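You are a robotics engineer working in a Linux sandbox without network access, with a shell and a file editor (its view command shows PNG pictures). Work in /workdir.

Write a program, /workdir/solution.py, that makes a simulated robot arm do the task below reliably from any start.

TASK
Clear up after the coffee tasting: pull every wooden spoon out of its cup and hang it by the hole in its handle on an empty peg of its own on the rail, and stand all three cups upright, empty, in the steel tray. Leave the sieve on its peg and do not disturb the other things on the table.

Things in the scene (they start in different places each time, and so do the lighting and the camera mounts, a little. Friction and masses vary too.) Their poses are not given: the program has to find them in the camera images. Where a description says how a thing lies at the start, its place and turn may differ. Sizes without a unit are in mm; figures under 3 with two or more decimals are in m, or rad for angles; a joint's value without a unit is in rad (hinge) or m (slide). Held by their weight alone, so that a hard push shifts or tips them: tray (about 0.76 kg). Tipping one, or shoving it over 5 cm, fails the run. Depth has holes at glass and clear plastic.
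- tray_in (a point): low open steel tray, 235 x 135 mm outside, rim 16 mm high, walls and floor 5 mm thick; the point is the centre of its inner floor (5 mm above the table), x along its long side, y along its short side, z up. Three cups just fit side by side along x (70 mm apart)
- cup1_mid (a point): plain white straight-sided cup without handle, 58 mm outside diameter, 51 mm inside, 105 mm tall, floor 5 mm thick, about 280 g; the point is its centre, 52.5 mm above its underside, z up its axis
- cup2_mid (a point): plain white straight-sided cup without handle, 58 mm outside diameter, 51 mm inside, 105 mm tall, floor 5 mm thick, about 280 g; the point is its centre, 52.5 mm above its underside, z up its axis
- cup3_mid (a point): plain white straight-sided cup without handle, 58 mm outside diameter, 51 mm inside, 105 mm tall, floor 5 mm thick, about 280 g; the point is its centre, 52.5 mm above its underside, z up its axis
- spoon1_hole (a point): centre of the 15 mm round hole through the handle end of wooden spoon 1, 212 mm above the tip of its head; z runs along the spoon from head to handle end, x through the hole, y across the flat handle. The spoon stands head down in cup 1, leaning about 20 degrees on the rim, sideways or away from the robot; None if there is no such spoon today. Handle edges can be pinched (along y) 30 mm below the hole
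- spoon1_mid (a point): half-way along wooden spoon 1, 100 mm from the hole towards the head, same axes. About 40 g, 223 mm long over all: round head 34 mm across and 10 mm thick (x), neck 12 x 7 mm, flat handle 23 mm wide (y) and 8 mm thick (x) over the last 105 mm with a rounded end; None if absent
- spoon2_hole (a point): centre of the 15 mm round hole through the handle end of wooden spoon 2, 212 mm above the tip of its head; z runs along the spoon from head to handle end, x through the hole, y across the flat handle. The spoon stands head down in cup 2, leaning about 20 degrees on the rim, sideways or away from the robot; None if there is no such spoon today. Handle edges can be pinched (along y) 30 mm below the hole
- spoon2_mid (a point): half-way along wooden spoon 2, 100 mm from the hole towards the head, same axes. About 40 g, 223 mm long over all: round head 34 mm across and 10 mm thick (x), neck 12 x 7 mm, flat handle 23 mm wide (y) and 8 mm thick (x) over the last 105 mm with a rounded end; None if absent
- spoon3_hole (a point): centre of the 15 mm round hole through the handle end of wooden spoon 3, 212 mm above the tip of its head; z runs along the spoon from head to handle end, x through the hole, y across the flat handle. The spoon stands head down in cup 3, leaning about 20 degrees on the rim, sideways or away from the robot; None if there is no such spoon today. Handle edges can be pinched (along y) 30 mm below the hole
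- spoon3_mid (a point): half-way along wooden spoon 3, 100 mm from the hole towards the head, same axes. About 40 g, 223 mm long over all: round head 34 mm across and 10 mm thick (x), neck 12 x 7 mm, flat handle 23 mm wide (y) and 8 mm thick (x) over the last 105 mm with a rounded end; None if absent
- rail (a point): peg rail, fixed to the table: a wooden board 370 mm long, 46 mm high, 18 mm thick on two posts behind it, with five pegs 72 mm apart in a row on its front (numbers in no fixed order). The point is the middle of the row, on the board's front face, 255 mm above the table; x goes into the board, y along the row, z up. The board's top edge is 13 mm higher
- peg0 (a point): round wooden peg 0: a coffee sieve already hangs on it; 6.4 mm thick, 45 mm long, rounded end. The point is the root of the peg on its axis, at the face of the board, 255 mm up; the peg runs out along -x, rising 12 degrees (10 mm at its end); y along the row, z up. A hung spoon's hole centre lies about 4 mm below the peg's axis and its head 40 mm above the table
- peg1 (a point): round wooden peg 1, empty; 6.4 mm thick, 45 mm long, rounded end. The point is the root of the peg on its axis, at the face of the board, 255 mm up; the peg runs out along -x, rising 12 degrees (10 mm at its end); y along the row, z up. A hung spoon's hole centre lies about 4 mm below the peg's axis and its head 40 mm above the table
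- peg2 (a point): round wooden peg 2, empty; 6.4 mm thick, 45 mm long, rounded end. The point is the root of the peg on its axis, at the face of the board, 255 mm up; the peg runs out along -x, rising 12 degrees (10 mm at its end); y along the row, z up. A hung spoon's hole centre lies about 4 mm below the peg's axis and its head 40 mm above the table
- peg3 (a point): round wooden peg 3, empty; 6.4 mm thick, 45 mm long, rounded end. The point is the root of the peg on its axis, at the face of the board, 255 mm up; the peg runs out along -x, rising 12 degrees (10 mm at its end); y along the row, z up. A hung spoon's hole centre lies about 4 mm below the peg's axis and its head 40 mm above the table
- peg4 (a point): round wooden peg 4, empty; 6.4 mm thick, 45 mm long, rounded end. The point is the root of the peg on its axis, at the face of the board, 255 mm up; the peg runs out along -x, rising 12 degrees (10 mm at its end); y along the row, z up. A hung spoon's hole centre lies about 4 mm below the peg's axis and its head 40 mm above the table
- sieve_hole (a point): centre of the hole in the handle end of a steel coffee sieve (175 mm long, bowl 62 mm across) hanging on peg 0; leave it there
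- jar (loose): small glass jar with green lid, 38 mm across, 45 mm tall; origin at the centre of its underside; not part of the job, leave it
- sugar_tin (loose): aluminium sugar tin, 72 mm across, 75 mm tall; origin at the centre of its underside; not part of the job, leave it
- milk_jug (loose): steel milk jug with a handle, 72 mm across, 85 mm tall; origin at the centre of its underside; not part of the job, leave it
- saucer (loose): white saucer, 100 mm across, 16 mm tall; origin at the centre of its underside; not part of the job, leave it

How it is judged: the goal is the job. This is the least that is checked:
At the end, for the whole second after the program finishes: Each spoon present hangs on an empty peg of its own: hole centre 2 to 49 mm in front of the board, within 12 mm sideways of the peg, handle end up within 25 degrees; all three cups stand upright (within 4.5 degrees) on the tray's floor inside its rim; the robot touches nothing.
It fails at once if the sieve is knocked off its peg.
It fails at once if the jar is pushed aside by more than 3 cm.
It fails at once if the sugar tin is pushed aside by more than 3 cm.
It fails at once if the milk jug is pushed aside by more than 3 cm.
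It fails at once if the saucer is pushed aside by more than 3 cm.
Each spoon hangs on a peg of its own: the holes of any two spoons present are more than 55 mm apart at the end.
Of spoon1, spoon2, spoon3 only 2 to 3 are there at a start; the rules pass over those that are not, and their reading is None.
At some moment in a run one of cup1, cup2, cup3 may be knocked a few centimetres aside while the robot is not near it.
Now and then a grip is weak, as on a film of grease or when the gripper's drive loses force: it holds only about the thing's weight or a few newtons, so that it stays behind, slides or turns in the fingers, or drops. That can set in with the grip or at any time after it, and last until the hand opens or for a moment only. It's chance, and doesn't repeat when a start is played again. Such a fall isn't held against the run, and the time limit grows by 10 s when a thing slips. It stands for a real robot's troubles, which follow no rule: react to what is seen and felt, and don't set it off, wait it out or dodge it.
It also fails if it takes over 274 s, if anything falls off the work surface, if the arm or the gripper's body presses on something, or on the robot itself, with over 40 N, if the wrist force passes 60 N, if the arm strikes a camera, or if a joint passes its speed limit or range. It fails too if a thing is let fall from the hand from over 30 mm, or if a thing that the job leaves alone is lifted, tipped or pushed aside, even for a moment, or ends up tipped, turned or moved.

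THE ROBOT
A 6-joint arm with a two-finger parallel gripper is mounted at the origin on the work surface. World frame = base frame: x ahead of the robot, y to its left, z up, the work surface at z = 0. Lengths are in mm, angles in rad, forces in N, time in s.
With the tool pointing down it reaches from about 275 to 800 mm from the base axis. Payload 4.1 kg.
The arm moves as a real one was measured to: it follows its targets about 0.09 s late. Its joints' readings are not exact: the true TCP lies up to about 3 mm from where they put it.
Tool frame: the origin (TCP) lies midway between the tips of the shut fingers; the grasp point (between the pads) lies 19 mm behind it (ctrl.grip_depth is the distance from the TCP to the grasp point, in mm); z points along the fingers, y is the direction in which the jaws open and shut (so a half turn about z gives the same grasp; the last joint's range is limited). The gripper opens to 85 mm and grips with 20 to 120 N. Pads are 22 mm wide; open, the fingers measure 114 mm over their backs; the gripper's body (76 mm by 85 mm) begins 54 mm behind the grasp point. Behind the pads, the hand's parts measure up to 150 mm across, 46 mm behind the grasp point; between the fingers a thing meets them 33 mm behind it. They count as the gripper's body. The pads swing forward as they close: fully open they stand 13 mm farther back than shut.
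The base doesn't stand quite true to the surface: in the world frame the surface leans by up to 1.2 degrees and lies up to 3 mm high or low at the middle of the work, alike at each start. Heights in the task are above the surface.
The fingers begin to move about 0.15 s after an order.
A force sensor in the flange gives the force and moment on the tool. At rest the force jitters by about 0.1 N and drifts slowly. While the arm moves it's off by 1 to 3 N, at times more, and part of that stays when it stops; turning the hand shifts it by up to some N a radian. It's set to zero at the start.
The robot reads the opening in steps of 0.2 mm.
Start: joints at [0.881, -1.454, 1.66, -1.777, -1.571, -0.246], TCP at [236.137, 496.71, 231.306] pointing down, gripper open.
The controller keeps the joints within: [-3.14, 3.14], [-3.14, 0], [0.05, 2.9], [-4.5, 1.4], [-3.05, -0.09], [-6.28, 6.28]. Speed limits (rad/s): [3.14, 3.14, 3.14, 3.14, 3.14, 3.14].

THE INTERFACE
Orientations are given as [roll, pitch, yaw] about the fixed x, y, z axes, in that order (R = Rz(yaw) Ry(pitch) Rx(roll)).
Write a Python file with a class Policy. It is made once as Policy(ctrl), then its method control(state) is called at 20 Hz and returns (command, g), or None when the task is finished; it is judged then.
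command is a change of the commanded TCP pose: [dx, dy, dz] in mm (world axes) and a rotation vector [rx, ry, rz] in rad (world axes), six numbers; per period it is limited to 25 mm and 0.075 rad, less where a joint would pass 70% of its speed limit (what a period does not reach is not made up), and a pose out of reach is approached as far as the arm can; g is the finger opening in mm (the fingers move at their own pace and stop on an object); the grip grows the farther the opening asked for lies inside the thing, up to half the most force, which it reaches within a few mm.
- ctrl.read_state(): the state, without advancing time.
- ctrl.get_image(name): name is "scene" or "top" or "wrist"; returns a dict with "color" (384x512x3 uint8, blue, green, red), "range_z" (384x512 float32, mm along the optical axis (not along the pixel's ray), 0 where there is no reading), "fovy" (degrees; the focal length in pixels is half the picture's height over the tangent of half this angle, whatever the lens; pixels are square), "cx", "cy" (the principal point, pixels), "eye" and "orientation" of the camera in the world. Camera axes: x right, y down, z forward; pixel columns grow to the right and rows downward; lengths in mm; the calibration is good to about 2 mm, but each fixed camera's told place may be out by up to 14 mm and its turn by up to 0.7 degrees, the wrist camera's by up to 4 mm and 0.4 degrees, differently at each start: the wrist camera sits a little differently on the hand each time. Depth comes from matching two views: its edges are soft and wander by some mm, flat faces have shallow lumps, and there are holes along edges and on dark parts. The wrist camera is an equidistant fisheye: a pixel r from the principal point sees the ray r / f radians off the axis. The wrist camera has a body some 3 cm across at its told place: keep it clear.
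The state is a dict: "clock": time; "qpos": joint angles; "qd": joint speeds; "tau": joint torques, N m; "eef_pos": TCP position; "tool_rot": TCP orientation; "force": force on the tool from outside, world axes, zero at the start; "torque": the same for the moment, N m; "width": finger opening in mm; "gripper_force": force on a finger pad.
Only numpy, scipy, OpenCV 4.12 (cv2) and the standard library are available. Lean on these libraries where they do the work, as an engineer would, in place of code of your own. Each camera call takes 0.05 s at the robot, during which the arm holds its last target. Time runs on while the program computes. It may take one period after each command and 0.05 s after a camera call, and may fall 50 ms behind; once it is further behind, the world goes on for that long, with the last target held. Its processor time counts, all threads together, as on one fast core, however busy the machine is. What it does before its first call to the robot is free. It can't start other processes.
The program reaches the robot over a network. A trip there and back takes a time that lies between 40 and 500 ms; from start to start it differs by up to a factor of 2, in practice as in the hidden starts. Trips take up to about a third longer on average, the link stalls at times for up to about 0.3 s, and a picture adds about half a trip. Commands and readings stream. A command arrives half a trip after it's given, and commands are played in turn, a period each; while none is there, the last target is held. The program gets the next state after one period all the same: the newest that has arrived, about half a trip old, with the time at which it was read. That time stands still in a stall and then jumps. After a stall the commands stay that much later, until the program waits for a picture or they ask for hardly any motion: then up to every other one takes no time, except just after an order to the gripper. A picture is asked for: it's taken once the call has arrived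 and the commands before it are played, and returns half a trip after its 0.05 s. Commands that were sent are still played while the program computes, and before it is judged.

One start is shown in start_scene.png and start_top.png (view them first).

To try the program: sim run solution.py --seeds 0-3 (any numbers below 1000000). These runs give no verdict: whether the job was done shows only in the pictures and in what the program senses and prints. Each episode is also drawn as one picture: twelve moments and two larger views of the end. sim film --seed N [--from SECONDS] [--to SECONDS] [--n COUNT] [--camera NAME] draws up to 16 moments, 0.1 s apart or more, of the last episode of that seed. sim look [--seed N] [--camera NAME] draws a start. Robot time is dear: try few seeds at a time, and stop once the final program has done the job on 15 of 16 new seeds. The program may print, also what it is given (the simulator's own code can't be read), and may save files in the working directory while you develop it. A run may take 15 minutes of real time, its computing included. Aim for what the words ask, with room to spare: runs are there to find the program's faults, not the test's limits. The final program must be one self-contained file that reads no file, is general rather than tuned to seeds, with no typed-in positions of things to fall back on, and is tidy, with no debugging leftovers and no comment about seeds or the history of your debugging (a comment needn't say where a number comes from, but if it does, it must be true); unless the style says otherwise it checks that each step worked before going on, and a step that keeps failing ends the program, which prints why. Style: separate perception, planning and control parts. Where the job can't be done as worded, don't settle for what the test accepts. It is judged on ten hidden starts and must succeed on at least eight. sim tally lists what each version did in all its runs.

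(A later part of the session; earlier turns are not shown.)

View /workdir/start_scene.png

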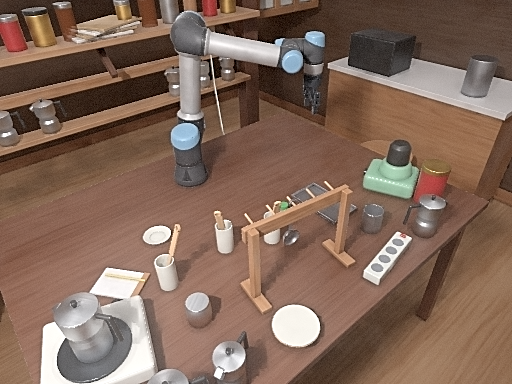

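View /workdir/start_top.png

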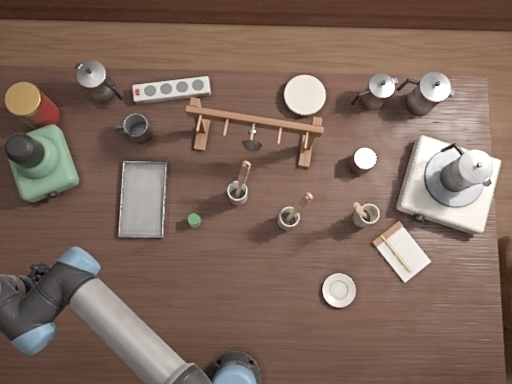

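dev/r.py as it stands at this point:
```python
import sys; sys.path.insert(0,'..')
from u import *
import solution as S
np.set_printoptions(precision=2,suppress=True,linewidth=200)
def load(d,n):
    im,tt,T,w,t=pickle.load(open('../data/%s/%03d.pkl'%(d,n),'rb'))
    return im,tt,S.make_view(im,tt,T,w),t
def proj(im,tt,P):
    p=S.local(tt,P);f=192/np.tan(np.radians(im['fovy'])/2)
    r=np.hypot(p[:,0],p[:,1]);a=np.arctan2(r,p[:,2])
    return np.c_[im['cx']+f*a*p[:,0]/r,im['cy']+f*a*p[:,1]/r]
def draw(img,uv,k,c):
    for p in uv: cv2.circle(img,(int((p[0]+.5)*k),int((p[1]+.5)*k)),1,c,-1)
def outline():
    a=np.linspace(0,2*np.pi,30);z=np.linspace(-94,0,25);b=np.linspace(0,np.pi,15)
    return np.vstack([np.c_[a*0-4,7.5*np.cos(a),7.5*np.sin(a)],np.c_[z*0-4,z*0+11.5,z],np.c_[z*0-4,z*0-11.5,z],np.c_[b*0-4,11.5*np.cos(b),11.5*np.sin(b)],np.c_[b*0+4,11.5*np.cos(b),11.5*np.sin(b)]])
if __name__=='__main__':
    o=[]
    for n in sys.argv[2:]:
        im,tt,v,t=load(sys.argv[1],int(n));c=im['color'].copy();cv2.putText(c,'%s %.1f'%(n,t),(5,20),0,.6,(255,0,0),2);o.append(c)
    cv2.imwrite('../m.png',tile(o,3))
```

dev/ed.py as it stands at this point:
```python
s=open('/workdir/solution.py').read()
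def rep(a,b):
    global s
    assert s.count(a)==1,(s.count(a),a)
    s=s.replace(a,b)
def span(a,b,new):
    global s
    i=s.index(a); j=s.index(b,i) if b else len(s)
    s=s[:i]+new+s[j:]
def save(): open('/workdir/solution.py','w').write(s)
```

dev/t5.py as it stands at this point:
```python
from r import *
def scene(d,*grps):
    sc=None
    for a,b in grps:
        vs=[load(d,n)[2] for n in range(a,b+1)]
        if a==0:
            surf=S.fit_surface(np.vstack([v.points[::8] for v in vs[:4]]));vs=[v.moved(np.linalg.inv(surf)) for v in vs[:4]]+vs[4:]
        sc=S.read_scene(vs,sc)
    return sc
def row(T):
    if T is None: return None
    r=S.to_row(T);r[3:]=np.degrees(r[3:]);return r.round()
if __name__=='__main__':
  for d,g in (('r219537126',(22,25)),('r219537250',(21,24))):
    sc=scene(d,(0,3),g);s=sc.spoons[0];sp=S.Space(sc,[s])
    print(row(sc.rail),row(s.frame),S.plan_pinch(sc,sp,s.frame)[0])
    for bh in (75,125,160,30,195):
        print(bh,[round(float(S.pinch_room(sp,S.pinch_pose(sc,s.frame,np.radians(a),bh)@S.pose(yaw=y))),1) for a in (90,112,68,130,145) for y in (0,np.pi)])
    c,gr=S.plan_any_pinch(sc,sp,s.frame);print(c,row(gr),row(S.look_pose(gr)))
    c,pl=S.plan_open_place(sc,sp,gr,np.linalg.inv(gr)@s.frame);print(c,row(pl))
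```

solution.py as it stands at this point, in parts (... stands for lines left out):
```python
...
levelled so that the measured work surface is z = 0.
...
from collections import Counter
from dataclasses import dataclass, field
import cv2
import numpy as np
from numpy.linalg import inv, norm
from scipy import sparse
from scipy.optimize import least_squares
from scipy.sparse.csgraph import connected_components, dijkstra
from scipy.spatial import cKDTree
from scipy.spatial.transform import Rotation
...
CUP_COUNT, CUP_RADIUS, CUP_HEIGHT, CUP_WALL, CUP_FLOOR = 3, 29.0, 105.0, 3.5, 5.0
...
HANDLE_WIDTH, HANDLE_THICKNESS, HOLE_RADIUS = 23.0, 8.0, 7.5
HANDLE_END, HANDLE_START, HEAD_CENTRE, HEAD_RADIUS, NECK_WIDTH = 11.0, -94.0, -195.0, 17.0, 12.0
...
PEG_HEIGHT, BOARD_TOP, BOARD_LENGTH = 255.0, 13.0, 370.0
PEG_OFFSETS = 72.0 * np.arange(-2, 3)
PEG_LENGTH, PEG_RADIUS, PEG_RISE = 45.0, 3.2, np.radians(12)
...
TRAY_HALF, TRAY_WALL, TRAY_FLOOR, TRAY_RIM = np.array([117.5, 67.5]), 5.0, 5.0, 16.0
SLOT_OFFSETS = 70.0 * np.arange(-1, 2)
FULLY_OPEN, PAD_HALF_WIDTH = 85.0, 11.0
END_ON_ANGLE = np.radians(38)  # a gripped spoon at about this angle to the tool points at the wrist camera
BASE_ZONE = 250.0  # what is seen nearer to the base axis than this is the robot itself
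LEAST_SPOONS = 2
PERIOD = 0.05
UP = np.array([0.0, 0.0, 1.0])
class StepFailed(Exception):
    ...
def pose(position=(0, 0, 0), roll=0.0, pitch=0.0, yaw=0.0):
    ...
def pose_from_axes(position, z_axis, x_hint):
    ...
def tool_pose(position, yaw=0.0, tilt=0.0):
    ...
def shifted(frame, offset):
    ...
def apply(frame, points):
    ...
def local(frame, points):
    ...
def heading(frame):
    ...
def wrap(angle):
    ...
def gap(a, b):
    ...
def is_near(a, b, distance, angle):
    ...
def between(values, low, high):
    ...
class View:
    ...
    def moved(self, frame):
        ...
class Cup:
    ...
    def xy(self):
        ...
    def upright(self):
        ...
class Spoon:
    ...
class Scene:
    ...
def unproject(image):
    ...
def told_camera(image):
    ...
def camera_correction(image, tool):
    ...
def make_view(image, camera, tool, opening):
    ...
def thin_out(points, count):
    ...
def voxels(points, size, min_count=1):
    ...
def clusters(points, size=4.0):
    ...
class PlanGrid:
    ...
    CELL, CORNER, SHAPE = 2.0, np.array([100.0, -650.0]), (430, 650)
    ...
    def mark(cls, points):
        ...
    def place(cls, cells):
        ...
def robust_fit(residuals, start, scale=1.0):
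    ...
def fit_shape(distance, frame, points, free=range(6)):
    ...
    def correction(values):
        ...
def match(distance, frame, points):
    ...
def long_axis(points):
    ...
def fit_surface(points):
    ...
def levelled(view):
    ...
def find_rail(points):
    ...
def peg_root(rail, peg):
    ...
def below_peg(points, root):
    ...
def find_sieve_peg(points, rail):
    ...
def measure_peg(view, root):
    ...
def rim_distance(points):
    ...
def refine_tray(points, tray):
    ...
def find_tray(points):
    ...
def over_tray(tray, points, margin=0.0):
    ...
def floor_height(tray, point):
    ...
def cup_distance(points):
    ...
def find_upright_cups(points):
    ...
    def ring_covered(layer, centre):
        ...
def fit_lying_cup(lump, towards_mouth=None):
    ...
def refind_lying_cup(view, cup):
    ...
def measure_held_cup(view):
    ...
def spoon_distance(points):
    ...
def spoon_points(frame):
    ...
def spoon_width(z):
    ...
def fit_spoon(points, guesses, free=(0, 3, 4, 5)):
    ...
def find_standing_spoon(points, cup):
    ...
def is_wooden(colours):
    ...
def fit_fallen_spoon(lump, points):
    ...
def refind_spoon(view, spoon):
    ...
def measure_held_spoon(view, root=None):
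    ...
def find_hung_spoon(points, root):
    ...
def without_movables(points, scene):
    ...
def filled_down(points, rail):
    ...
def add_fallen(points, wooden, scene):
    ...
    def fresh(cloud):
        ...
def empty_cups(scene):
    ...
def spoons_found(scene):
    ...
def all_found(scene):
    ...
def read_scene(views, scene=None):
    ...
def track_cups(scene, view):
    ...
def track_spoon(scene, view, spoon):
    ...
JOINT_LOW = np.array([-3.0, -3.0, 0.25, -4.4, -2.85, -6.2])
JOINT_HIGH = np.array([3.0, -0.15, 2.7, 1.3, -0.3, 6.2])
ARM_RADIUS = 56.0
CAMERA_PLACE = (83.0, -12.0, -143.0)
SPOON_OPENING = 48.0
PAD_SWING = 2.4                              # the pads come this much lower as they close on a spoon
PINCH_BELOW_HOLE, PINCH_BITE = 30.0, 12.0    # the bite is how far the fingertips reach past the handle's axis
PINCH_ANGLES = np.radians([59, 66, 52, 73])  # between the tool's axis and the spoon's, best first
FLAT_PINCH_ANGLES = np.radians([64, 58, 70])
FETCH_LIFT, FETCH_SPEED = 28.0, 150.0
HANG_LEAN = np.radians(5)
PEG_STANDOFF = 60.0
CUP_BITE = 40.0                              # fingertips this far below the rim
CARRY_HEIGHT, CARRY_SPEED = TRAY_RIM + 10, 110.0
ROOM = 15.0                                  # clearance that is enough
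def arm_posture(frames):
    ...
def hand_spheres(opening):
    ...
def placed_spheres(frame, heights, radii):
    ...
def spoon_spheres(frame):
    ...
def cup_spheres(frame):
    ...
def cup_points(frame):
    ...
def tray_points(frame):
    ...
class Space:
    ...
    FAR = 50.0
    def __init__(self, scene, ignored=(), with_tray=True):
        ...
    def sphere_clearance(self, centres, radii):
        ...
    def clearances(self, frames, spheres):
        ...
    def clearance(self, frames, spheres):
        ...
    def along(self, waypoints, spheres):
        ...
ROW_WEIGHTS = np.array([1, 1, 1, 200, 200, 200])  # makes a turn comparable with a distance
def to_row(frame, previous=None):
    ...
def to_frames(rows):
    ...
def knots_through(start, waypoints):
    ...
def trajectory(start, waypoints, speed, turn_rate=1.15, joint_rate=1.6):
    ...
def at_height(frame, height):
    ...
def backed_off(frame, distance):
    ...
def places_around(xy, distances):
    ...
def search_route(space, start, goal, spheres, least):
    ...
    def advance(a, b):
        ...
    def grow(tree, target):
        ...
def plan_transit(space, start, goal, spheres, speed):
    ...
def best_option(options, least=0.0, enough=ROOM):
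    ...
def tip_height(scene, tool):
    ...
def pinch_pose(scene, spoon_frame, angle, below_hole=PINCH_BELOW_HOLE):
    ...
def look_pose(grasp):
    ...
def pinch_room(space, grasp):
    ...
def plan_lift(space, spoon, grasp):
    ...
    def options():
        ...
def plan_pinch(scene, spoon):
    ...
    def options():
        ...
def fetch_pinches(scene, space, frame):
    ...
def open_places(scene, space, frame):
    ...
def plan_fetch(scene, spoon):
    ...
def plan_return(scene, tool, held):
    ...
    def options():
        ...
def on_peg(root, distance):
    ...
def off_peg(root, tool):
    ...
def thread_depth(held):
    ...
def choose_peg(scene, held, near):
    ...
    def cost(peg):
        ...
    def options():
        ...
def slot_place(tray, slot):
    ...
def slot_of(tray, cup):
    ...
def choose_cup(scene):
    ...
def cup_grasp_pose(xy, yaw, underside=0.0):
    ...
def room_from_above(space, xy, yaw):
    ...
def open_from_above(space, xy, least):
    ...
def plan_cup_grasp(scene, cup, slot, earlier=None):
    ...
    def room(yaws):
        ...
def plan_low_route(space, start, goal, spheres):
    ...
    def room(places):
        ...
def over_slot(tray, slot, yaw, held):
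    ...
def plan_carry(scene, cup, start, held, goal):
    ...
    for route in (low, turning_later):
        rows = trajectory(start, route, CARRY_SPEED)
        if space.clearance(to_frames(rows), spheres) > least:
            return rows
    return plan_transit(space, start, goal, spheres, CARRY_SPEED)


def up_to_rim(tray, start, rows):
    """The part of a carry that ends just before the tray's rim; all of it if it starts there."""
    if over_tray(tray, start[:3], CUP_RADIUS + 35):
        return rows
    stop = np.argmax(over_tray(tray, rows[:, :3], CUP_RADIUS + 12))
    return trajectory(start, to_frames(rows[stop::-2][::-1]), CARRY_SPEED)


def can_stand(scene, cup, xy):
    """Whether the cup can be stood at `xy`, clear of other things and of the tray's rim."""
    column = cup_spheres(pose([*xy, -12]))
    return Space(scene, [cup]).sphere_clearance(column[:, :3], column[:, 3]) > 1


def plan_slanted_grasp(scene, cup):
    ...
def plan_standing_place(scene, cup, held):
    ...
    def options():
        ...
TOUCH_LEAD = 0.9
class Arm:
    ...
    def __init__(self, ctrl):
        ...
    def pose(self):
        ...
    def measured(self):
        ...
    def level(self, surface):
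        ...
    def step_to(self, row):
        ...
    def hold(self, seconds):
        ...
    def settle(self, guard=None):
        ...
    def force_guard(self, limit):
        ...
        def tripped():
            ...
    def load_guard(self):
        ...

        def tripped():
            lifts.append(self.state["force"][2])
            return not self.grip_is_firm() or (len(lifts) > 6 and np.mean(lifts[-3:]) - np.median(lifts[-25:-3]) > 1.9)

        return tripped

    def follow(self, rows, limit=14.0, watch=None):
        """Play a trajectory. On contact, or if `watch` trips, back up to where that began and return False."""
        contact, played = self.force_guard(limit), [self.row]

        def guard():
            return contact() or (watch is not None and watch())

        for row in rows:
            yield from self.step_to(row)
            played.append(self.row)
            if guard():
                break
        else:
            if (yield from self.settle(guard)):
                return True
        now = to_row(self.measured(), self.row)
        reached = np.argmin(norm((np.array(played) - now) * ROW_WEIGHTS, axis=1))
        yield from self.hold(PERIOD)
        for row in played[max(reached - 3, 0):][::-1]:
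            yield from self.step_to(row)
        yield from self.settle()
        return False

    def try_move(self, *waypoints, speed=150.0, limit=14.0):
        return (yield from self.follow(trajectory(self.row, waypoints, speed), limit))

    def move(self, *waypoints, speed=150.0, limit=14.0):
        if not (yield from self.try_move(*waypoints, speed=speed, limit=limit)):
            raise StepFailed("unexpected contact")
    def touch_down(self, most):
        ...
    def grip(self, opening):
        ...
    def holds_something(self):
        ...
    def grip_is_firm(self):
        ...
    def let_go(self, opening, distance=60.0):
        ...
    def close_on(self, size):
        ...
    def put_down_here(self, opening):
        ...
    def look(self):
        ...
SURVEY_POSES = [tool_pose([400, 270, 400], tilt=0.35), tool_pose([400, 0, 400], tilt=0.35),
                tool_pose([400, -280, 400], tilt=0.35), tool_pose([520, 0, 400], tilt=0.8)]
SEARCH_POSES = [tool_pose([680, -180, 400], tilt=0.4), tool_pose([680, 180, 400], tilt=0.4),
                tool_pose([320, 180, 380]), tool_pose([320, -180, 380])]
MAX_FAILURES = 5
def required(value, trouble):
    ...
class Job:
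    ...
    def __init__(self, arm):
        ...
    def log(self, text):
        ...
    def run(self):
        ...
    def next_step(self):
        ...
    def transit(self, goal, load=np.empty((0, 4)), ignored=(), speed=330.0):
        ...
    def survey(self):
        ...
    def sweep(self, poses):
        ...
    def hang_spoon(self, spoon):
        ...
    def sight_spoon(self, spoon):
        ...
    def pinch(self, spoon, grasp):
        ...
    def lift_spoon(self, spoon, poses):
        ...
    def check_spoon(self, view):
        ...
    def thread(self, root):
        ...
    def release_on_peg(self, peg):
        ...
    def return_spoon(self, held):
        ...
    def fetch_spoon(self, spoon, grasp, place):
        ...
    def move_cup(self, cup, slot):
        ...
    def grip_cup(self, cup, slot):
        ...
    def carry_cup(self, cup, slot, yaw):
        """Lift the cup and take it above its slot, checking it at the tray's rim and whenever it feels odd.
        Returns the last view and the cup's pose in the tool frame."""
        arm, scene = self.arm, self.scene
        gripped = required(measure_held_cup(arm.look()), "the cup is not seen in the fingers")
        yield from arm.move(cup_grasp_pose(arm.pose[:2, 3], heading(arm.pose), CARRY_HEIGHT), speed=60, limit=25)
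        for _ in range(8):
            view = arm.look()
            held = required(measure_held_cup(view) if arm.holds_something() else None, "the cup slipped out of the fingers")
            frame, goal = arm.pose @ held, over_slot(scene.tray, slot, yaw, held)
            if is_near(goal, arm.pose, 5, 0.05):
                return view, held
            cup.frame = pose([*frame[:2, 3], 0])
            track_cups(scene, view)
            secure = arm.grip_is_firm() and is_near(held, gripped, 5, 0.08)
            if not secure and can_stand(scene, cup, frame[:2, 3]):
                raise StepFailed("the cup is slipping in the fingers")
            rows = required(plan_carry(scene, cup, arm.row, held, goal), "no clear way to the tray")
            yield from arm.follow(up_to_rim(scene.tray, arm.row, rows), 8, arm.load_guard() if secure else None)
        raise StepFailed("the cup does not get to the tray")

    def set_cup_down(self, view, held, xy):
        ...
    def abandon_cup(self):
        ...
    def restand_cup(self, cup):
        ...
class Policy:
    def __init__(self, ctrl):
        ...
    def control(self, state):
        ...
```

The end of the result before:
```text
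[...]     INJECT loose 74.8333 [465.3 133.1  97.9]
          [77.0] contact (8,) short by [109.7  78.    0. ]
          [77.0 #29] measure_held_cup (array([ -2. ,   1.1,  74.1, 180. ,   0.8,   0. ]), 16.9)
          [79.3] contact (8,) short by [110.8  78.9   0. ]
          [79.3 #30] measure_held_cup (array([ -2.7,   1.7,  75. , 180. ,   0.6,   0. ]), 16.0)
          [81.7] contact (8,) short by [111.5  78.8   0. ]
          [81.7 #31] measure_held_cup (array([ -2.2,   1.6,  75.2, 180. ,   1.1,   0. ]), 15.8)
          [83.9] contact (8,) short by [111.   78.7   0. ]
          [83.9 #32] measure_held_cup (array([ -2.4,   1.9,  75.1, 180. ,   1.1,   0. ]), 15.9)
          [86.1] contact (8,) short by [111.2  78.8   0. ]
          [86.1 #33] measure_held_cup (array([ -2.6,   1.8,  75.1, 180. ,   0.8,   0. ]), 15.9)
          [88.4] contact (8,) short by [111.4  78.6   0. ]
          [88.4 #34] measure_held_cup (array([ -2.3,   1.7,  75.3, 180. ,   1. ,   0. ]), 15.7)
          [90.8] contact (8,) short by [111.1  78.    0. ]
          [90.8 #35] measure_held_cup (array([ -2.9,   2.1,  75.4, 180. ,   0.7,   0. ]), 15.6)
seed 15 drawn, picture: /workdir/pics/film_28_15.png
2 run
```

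```bash
cd /workdir/dev; python3 - <<'E'
from r import *
L=np.array(pickle.load(open('../data/r221975842/log','rb')))
print(L[(L[:,0]>74.6)&(L[:,0]<77)][::1,:10])
print(L[(L[:,0]>55.8)&(L[:,0]<57.5)][::2,:10])
E
python3 r.py r221975842 28 29 35 5 6 7
```

View /workdir/m.png

```text
[[ 74.62 466.96 129.72  97.81   1.09  -1.71  -2.4   55.76  64.03  49.  ]
 [ 74.68 466.91 129.84  97.8    1.07  -1.76  -1.83  55.76  64.03  49.  ]
 [ 74.73 466.68 130.26  97.81   1.77  -1.77  -2.31  55.76  64.03  49.  ]
 [ 74.78 466.3  131.08  97.84   1.16  -2.03  -1.81  55.76  64.03  49.  ]
 [ 74.83 465.29 133.08  97.87   0.95  -2.83  -1.35  55.76  64.03  49.  ]
 [ 74.88 463.99 135.8   97.9    0.8   -2.02  -1.29  55.76  64.03  49.  ]
 [ 74.92 462.7  138.76  97.98   0.9   -2.2   -1.43  55.76  64.03  49.  ]
 [ 74.98 460.78 143.8   98.09   0.89  -2.25  -2.5   55.76  64.03  49.  ]
 [ 75.03 459.56 147.83  98.18   0.99  -2.11  -2.13  55.76  64.03  49.  ]
 [ 75.03 459.35 148.64  98.2    1.16  -1.49  -1.84  55.76  64.03  49.  ]
 [ 75.13 457.55 159.14  98.43   0.72  -1.79  -1.3   55.76  64.03  49.  ]
 [ 75.17 457.25 163.64  98.51   0.92  -1.49  -2.12  55.76  64.03  49.  ]
 [ 75.23 457.09 169.99  98.55  -0.39  -1.38  -0.86  57.12   0.    49.  ]
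 [ 75.27 457.31 173.58  98.73   0.71  -1.51   0.23  59.67   0.    49.  ]
 [ 75.33 458.12 180.63  98.96   0.22  -1.64   1.43  60.01   0.    49.  ]
 [ 75.38 459.09 184.77  99.05   0.75  -1.65   0.28  60.01   0.    49.  ]
 [ 75.42 460.85 189.56  99.12   0.31  -1.66  -0.14  60.01   0.01  49.  ]
 [ 75.48 463.77 194.72  99.15  -0.12  -1.97  -0.67  60.01   0.17  49.  ]
 [ 75.53 466.29 198.18  99.22   1.12   0.25   3.48  58.65  13.78  49.  ]
 [ 75.57 467.37 199.26  99.6    0.27   0.39   7.    56.61  61.53  49.  ]
 [ 75.62 467.81 199.9   99.54  -0.16  -1.17   6.59  56.61  61.75  49.  ]
 [ 75.68 467.26 199.31  99.53   2.14   4.26   7.17  56.61  60.93  49.  ]
 [ 75.73 465.45 196.81  99.81   2.23   5.21  12.91  56.61  61.61  49.  ]
 [ 75.78 463.32 193.15 100.24   2.95   5.49  17.03  56.61  61.81  49.  ]
 [ 75.83 461.36 188.72 100.45   2.64   5.27  18.21  56.61  61.84  49.  ]
 [ 75.88 459.91 183.85 100.49   2.32   4.71  18.88  56.61  61.94  49.  ]
 [ 75.92 459.13 179.62 100.46   1.44   5.89  20.09  56.61  61.99  49.  ]
 [ 75.98 458.63 173.48 100.43   0.93   6.39  21.54  56.61  62.05  49.  ]
 [ 76.03 458.56 168.09 100.39   0.88   6.75  22.23  56.61  62.12  49.  ]
 [ 76.08 458.78 162.68 100.32   0.32   6.57  23.19  56.61  62.19  49.  ]
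 [ 76.13 459.18 158.24 100.31   0.81   3.59  24.05  56.61  62.54  49.  ]
 [ 76.17 459.33 156.64 100.29   0.31   5.16  24.52  56.61  62.41  49.  ]
 [ 76.23 459.39 156.05 100.32   0.34   6.36  24.5   56.61  62.28  49.  ]
 [ 76.28 459.36 155.97 100.28   0.68   6.74  24.2   56.61  62.27  49.  ]
 [ 76.33 459.37 155.97 100.29   0.66   6.77  24.28  56.61  62.27  49.  ]
 [ 76.38 459.36 155.98 100.3    0.69   6.58  24.37  56.61  62.28  49.  ]
 [ 76.43 459.36 156.   100.3    0.73   6.73  24.07  56.61  62.28  49.  ]
 [ 76.47 459.34 156.   100.28   0.74   6.51  24.3   56.61  62.28  49.  ]
 [ 76.53 459.36 156.   100.29   0.72   6.49  24.45  56.61  62.29  49.  ]
 [ 76.58 459.35 156.   100.29   0.54   6.83  24.39  56.61  62.29  49.  ]
 [ 76.62 459.36 155.99 100.29   0.75   6.3   24.11  56.61  62.28  49.  ]
 [ 76.68 459.35 156.   100.29   0.81   6.44  24.16  56.61  62.28  49.  ]
 [ 76.73 459.36 156.   100.31   0.95   6.52  24.07  56.61  62.28  49.  ]
 [ 76.78 459.36 156.01 100.29   1.01   6.63  24.27  56.61  62.28  49.  ]
 [ 76.83 459.36 156.   100.3    0.58   6.41  24.21  56.61  62.28  49.  ]
 [ 76.88 459.34 156.01 100.28   0.9    6.61  24.11  56.61  62.28  49.  ]
 [ 76.92 459.34 156.02 100.28   0.86   6.68  24.22  56.61  62.28  49.  ]
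 [ 76.98 459.36 155.99 100.31   0.79   6.59  24.18  56.61  62.28  49.  ]]
[[ 55.83 488.62 -19.95  94.98   1.25  -1.3   -2.06  56.1   63.92  49.  ]
 [ 55.93 491.6   -8.45  95.14   0.26  -1.91  -1.98  56.1   63.92  49.  ]
 [ 56.03 494.68   2.07  95.29   1.02  -1.8   -1.9   56.1   63.92  49.  ]
 [ 56.12 497.24  11.76  95.45   0.65  -2.02  -0.87  56.1   63.92  49.  ]
 [ 56.23 499.34  23.41  95.6    1.05  -1.49  -1.79  56.1   63.92  49.  ]
 [ 56.33 500.53  34.33  95.78   0.8   -1.65  -1.42  56.1   63.93  49.  ]
 [ 56.42 501.38  44.39  95.95   1.23  -1.47   0.54  58.65   0.    49.  ]
 [ 56.53 502.46  56.18  96.34   0.85  -2.59  -0.25  60.01   1.66  49.  ]
 [ 56.62 503.24  66.19  96.52   0.49  -3.15   1.87  60.01   0.39  49.  ]
 [ 56.73 504.21  77.91  96.78   0.27  -3.01   2.93  56.44   1.67  49.  ]
 [ 56.83 504.98  82.41  97.43   0.71  -3.3   10.07  54.23  61.71  49.  ]
 [ 56.93 504.42  77.12  97.22   1.72   1.64   7.17  54.06  61.95  49.  ]
 [ 57.03 503.64  66.53  97.04   1.02   1.81   7.81  54.06  61.96  49.  ]
 [ 57.12 502.94  57.36  96.88   0.61   1.83   8.52  54.06  61.95  49.  ]
 [ 57.23 502.02  45.46  96.67   0.82   1.2    8.55  54.06  61.94  49.  ]
 [ 57.33 501.03  33.65  96.47   1.62   0.43   8.17  54.06  61.94  49.  ]
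 [ 57.43 500.6   28.88  96.39   1.29   1.67   8.06  54.06  61.95  49.  ]]
```

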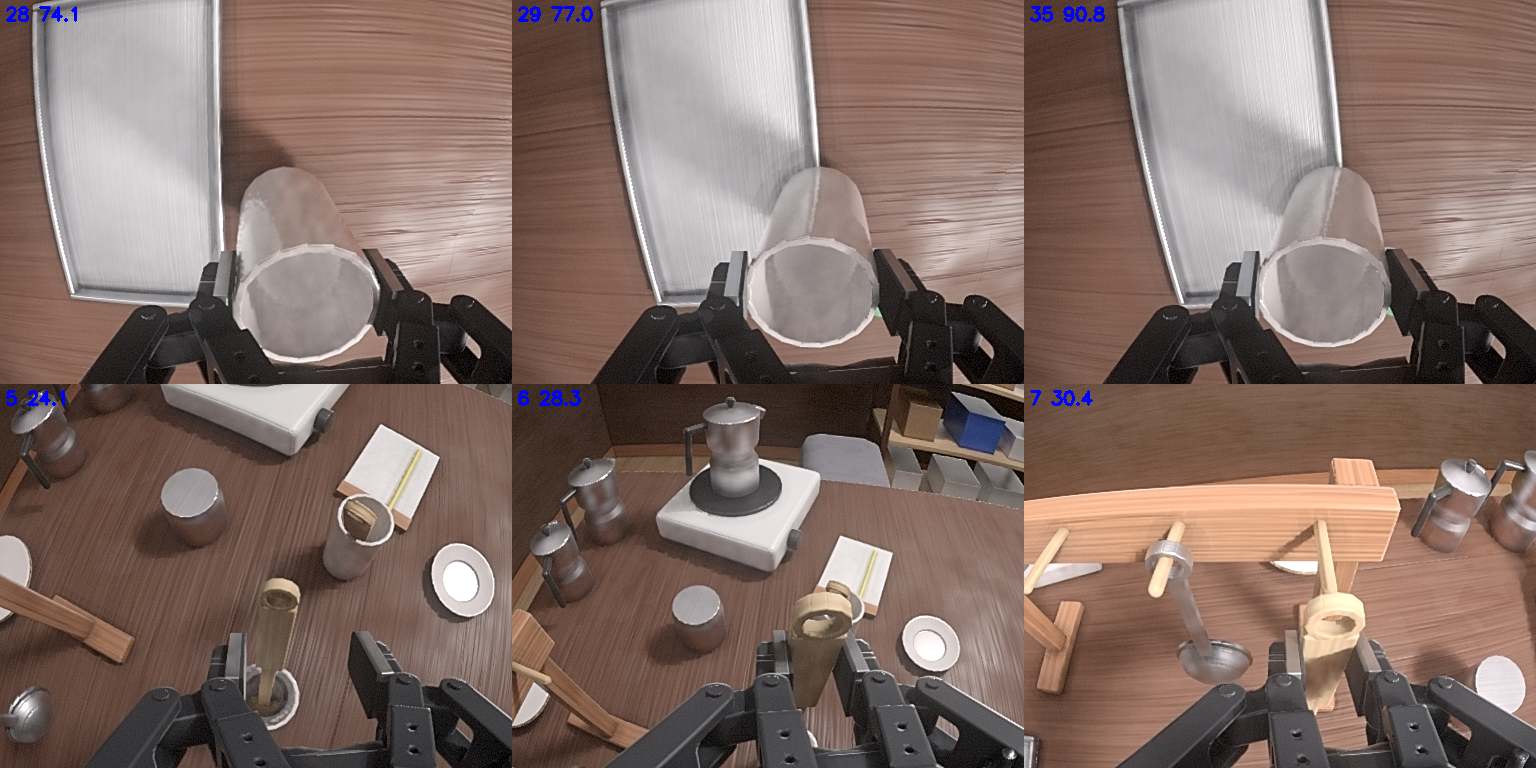

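```bash
cd /workdir/dev; python3 - <<'E'
from ed import *
span('    def follow(','    def try_move','''    def play(self, rows, guard):
        """Play a trajectory; returns the rows played and whether it ended before `guard` tripped."""
        played = [self.row]
        for row in rows:
            yield from self.step_to(row)
            played.append(self.row)
            if guard():
                return played, False
        return played, (yield from self.settle(guard))

    def follow(self, rows, limit=14.0):
        """Play a trajectory. On contact, back up to where that began and return False."""
        played, completed = yield from self.play(rows, self.force_guard(limit))
        if not completed:
            now = to_row(self.measured(), self.row)
            reached = np.argmin(norm((np.array(played) - now) * ROW_WEIGHTS, axis=1))
            for row in [self.row] + played[max(reached - 3, 0):][::-1]:
                yield from self.step_to(row)
            yield from self.settle()
        return completed

    def carry(self, rows, watch_load):
        """Play a trajectory with a heavy thing in the hand, stopping at once if something feels wrong."""
        contact, slip = self.force_guard(8), self.load_guard()
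        _, completed = yield from self.play(rows, lambda: contact() or (watch_load and slip()))
        if not completed:
            yield from self.settle()

''')
span('def up_to_rim','def can_stand','''def next_leg(tray, start, rows):
    """The next part of a carry: up to just before the tray's rim or, from there, slowly the rest."""
    if over_tray(tray, start[:3], CUP_RADIUS + 35):
        return trajectory(start, to_frames(rows[::-2][::-1]), CARRY_SPEED / 2)
    stop = np.argmax(over_tray(tray, rows[:, :3], CUP_RADIUS + 12))
    return trajectory(start, to_frames(rows[stop::-2][::-1]), CARRY_SPEED)


''')
span('''        for _ in range(8):
            view = arm.look()''','''        raise StepFailed("the cup does not get''','''        raised = 0.0
        for _ in range(6):
            view = arm.look()
            held = required(measure_held_cup(view) if arm.holds_something() else None, "the cup slipped out of the fingers")
            frame, goal = arm.pose @ held, shifted(over_slot(scene.tray, slot, yaw, held), raised * UP)
            if is_near(goal, arm.pose, 5, 0.05):
                return view, held
            cup.frame = pose([*frame[:2, 3], 0])
            track_cups(scene, view)
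            secure = arm.grip_is_firm() and is_near(held, gripped, 5, 0.08)
            if not secure:
                if frame[2, 3] < TRAY_RIM - 6 or can_stand(scene, cup, cup.xy):
                    raise StepFailed("the cup is slipping in the fingers")
                if not raised:  # it cannot be put down here, so it has to be eased over the rim
                    raised = np.clip(held[2, 3] - gripped[2, 3], 3, 10)
                    yield from arm.move(shifted(arm.pose, raised * UP), speed=30, limit=45)
                    goal = shifted(goal, raised * UP)
            rows = required(plan_carry(scene, cup, arm.row, held, goal), "no clear way to the tray")
            yield from arm.carry(next_leg(scene.tray, arm.row, rows), watch_load=secure)
''')
save()
E
sed -i "s/^_D = .*/_D = '\/workdir\/data\/r%d_%s' % (time.time() * 1000 % 1e9, os.urandom(1).hex())/" hooks.py
cd ..; cat solution.py dev/hooks.py dev/inj3.py > dbg2.py; sim run dbg2.py --seeds 14-15 > o2.txt 2>&1;  grep -v "measure_held_sp\|plan_carry\|measure_peg" o2.txt
```

```text
seed 14: ran (165.83 s, 3.31 s of it while the program computed)
  peaks (forces smoothed over 0.04 s; joint_speed as a share of its limit): {'wrist_N': 12.72, 'joint_speed': 0.52}
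  printed:
    rec /workdir/data/r222256224_f9
          [2.6 #-1] camera_correction [ 1.6 -3.1  0. ]
       7.4 s  survey: 0 of 3 cups in the tray, 0 of 2 spoons hung, 0 things fallen
      20.6 s  cup stood in the open
      33.7 s  spoon hung, 26 mm in front of the board
      46.9 s  spoon hung, 25 mm in front of the board
          [50.7 #16] measure_held_cup (array([ -1.2,  -0. ,  64.8, 180. ,   0.2,   0. ]), 0.2)
          [51.7 #17] measure_held_cup (array([ -1.5,  -0.4,  65.5, 180. ,   0.3,   0. ]), 25.5)
    INJECT loose 52.6 [363.7  19.2  93.5]
          [53.1 #18] measure_held_cup (array([-10.4,   0.4,  90.6, 180. ,   0.1,   0. ]), 0.4)
          [53.1 #19] measure_held_cup (array([-10.5,   0.3,  90.5, 180. ,  -0.2,   0. ]), 0.5)
      55.9 s  move cup failed: the cup is slipping in the fingers
      62.8 s  survey: 0 of 3 cups in the tray, 2 of 2 spoons hung, 0 things fallen
          [66.9 #25] measure_held_cup (array([ -1.2,   0. ,  64.7, 180. ,   0.2,   0. ]), 0.3)
          [67.9 #26] measure_held_cup (array([ -1.4,  -0.2,  65.2, 180. ,   0.4,   0. ]), 25.8)
          [69.4 #27] measure_held_cup (array([ -1.6,  -0.1,  65.4, 180. ,   0.2,   0. ]), 25.6)
    INJECT loose 70.3667 [358.2 151.2  95.8]
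          [70.8 #28] measure_held_cup (array([ 36.8,   2.9, 124.8, 180. ,  37.6,   0. ]), -33.8)
          [70.8 #29] measure_held_cup (None, None)
      92.1 s  move cup failed: the cup is slipping in the fingers
      99.3 s  survey: 0 of 3 cups in the tray, 2 of 2 spoons hung, 1 things fallen
          [103.5 #35] measure_held_cup (array([ -1.3,  -0.1,  65. , 180. ,   0.2,   0. ]), 0.0)
          [104.6 #36] measure_held_cup (array([ -1.7,  -0.3,  65.6, 180. ,   0.2,   0. ]), 25.4)
          [109.1 #37] measure_held_cup (array([ -1.7,  -0.2,  65.7, 180. ,   0.2,   0. ]), 25.3)
          [111.7 #38] measure_held_cup (array([ -1.7,  -0.2,  65.7, 180. ,   0.2,   0. ]), 25.3)
     115.8 s  cup placed, 1.5 mm from the middle of its place
          [120.8 #41] measure_held_cup (array([ -1.4,   0.2,  64.9, 180. ,   0.4,   0. ]), 0.1)
          [121.9 #42] measure_held_cup (array([ -1.6,  -0.3,  65.7, 180. ,   0.3,   0. ]), 25.3)
          [127.5 #43] measure_held_cup (array([ -1.8,  -0.2,  65.8, 180. ,   0.3,   0. ]), 25.2)
          [130.5 #44] measure_held_cup (array([ -1.6,  -0. ,  65.9, 180. ,   0.4,   0. ]), 25.1)
     134.5 s  cup placed, 1.2 mm from the middle of its place
     134.5 s  restand cup failed: no room to grip the cup
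     141.6 s  survey: 2 of 3 cups in the tray, 2 of 2 spoons hung, 1 things fallen
     141.6 s  restand cup failed: no room to grip the cup
     149.2 s  survey: 2 of 3 cups in the tray, 2 of 2 spoons hung, 1 things fallen
     149.2 s  restand cup failed: no room to grip the cup
     156.6 s  survey: 2 of 3 cups in the tray, 2 of 2 spoons hung, 1 things fallen
     156.6 s  restand cup failed: no room to grip the cup
     164.1 s  survey: 2 of 3 cups in the tray, 2 of 2 spoons hung, 1 things fallen
     164.1 s  restand cup failed: no room to grip the cup
     164.1 s  giving up: restand cup failed 5 times
seed 15: ran (126.58 s, 1.88 s of it while the program computed)
  peaks (forces smoothed over 0.04 s; joint_speed as a share of its limit): {'wrist_N': 17.63, 'joint_speed': 0.51}
  printed:
    rec /workdir/data/r222256222_20
          [2.6 #-1] camera_correction [-1.1  1.5  0. ]
       7.8 s  survey: 0 of 3 cups in the tray, 0 of 2 spoons hung, 0 things fallen
      21.1 s  cup stood in the open
      34.9 s  spoon hung, 25 mm in front of the board
      49.4 s  spoon hung, 24 mm in front of the board
          [53.4 #16] measure_held_cup (array([ -0.4,   0.1,  65.8, 180. ,   0.4,   0. ]), -0.8)
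          [54.4 #17] measure_held_cup (array([ -1.2,  -0.2,  66.4, 180. ,   0.1,   0. ]), 24.6)
    INJECT loose 55.775 [492.8  -4.2  95.2]
          [57.5 #18] measure_held_cup (array([ -5.6,   1.7,  89.8, 180. ,  -0.6,   0. ]), 1.2)
          [57.5 #19] measure_held_cup (array([ -5.7,   1.7,  89.7, 180. ,  -0.7,   0. ]), 1.3)
      60.2 s  move cup failed: the cup is slipping in the fingers
      67.0 s  survey: 0 of 3 cups in the tray, 2 of 2 spoons hung, 0 things fallen
          [71.0 #25] measure_held_cup (array([ -0.2,   0.2,  65.5, 180. ,   0.4,   0. ]), -0.5)
          [72.0 #26] measure_held_cup (array([ -0.9,   0. ,  65.9, 180. ,   0.2,   0. ]), 25.1)
          [73.3 #27] measure_held_cup (array([ -0.8,   0.1,  66. , 180. ,   0.2,   0. ]), 25.0)
    INJECT loose 74.3 [519.5 151.8  97.6]
          [75.0 #28] measure_held_cup (array([ -7.7,   2. ,  74.1, 180. ,  -0.3,   0. ]), 16.9)
          [77.8 #29] measure_held_cup (array([ -7.8,   2. ,  75. , 180. ,   0. ,   0. ]), 24.6)
      81.5 s  cup placed, 5.5 mm from the middle of its place
          [85.9 #32] measure_held_cup (array([ -0.5,   0.2,  65.3, 180. ,   0.3,   0. ]), -0.3)
          [86.9 #33] measure_held_cup (array([ -1.1,  -0.2,  66.2, 180. ,   0.1,   0. ]), 24.8)
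          [91.2 #34] measure_held_cup (array([ -1.1,  -0.1,  66.2, 180. ,   0.2,   0. ]), 24.8)
          [94.3 #35] measure_held_cup (array([ -0.8,   0.2,  66.2, 180. ,   0.3,   0. ]), 24.8)
      98.7 s  cup placed, 0.5 mm from the middle of its place
          [103.7 #38] measure_held_cup (array([ -0.6,   0.3,  65.9, 180. ,   0.2,   0. ]), -0.9)
          [104.6 #39] measure_held_cup (array([ -0.9,  -0.2,  66.7, 180. ,   0.3,   0. ]), 24.3)
          [110.2 #40] measure_held_cup (array([ -1.2,  -0.2,  66.7, 180. ,   0.1,   0. ]), 24.3)
          [113.5 #41] measure_held_cup (array([ -0.7,   0.1,  66.8, 180. ,   0.4,   0. ]), 24.2)
     117.7 s  cup placed, 0.4 mm from the middle of its place
     124.9 s  survey: 3 of 3 cups in the tray, 2 of 2 spoons hung, 0 things fallen
     124.9 s  done: the spoons hang on the rail and the cups stand in the tray
seed 14 drawn, picture: /workdir/pics/film_32_14.png
seed 15 drawn, picture: /workdir/pics/film_32_15.png
2 run
```

```bash
cd /workdir/dev; python3 r.py r222256224_f9 27 28 29 30 31 46; python3 - <<'E'
from t5 import *
d='r222256224_f9'
L=np.array(pickle.load(open('../data/%s/log'%d,'rb')))
print(L[(L[:,0]>70.2)&(L[:,0]<71)][:,:10]);print(L[(L[:,0]>71)&(L[:,0]<93)][::20,:10])
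sc=scene(d,(0,3),(47,50));print(row(sc.tray),[row(c.frame) for c in sc.cups])
E
```

View /workdir/m.png

```text
[[ 70.22 356.06 143.3   95.68   0.23   0.72  -2.88  55.93  63.94  49.  ]
 [ 70.27 356.74 145.96  95.7   -0.27   0.67  -2.64  55.93  63.94  49.  ]
 [ 70.32 357.47 148.61  95.76  -0.44   0.76  -3.63  55.93  63.94  49.  ]
 [ 70.37 358.23 151.25  95.8   -1.05   0.36  -3.14  55.93  63.94  49.  ]
 [ 70.42 359.06 153.87  95.85  -0.54   0.68  -3.7   55.93  63.94  49.  ]
 [ 70.46 359.77 156.05  95.88  -0.35   0.25  -3.14  55.93  63.94  49.  ]
 [ 70.52 360.92 159.04  95.93  -0.32   0.86  -2.79  55.93  63.94  49.  ]
 [ 70.57 362.01 161.55  95.98  -0.16   0.21  -2.81  55.93  63.94  49.  ]
 [ 70.62 363.23 164.03  96.02   0.41   0.07   0.35  59.16   0.    49.  ]
 [ 70.67 364.64 166.39  96.17  -0.36   0.72  -0.89  60.01   0.    49.  ]
 [ 70.71 365.85 168.32  96.23  -0.11   0.3   -0.9   60.01   0.26  49.  ]
 [ 70.77 367.04 170.14  96.25   0.03   0.44  -0.    60.01   0.02  49.  ]
 [ 70.82 367.38 170.67  96.29  -0.3    0.2   -0.66  60.01   0.    49.  ]]
[[ 71.13 367.48 170.83  96.27  -0.18  -0.17  -0.56  48.96   0.    49.  ]
 [ 72.12 367.47 170.91  91.97  -0.28   0.16   0.03  48.96   0.    49.  ]
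 [ 73.13 367.45 170.99  87.36  -0.3   -0.07  -0.26  48.96   0.    49.  ]
 [ 74.13 367.44 171.07  82.92   0.16  -0.44   0.43  48.96   0.    49.  ]
 [ 75.13 367.43 171.14  78.42  -0.22   0.17  -0.18  48.96   0.    49.  ]
 [ 76.13 367.42 171.21  74.01  -0.04   0.9   -0.15  48.96   0.    49.  ]
 [ 77.13 367.37 171.3   69.53  -0.13   0.58   0.03  48.96   0.    49.  ]
 [ 78.13 367.37 171.38  65.08  -0.17   0.06  -0.23  48.96   0.    49.  ]
 [ 79.12 367.37 171.44  60.71  -0.16   0.46  -0.43  48.96   0.    49.  ]
 [ 79.97 367.35 171.52  56.93   0.13  -0.31  -0.02  48.96   0.    49.  ]
 [ 81.13 367.34 171.58  53.61  -0.23  -0.13  -0.12  48.96   0.    49.  ]
 [ 82.13 367.33 171.63  50.18  -0.23   0.27   0.16  48.96   0.    49.  ]
 [ 83.13 367.31 171.69  46.71   0.15   0.35  -0.04  48.96   0.    49.  ]
 [ 84.13 367.31 171.74  43.2    0.09   0.24  -0.    48.96   0.    49.  ]
 [ 85.13 367.29 171.81  40.01  -0.65   0.18   0.27  48.96   0.    49.  ]
 [ 86.13 367.28 171.89  35.69  -0.11   0.29  -0.3   48.96   0.    49.  ]
 [ 87.13 367.26 171.96  31.23   0.09   0.29  -0.04  48.96   0.    49.  ]
 [ 88.12 367.23 172.04  26.62  -0.55   0.58  -0.17  48.96   0.    49.  ]
 [ 89.12 367.22 172.13  22.    -0.48   0.44   0.01  48.96   0.    49.  ]
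 [ 90.13 367.21 172.21  17.35  -0.47   0.03  -0.29  48.96   0.    49.  ]
 [ 91.13 367.19 172.21  17.03   0.32   0.51  -0.38  85.     0.    85.  ]
 [ 92.13 367.46 171.17  77.06  -0.07  -0.17  -0.86  85.     0.    85.  ]]
[474. 259.   0.   0.   0.  10.] [array([473., 256.,   0.,   0.,   0.,   0.]), array([543., 270.,   0.,   0.,   0.,   0.]), array([ 334.,  157.,   28.,  179.,  -90., -148.])]
```

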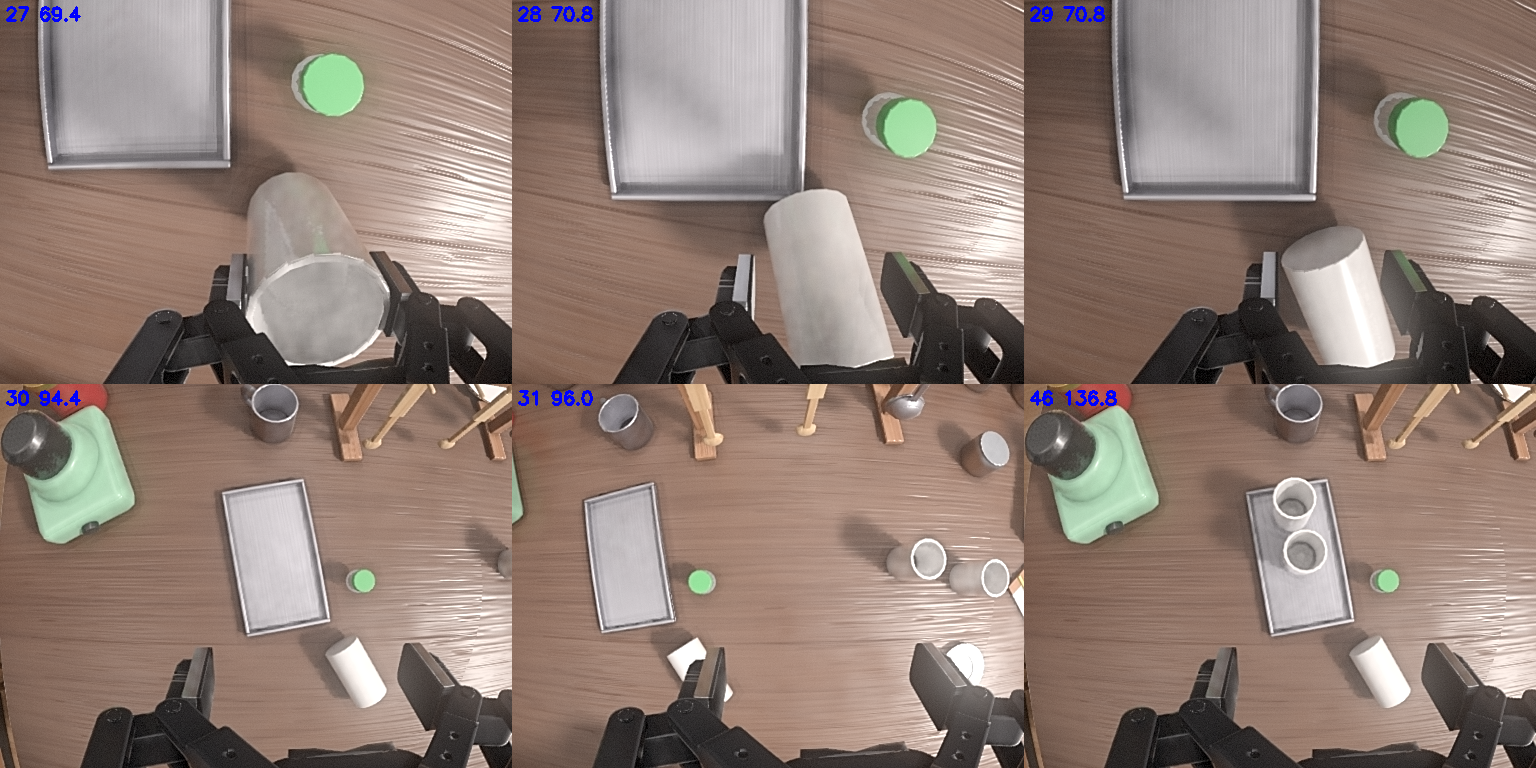

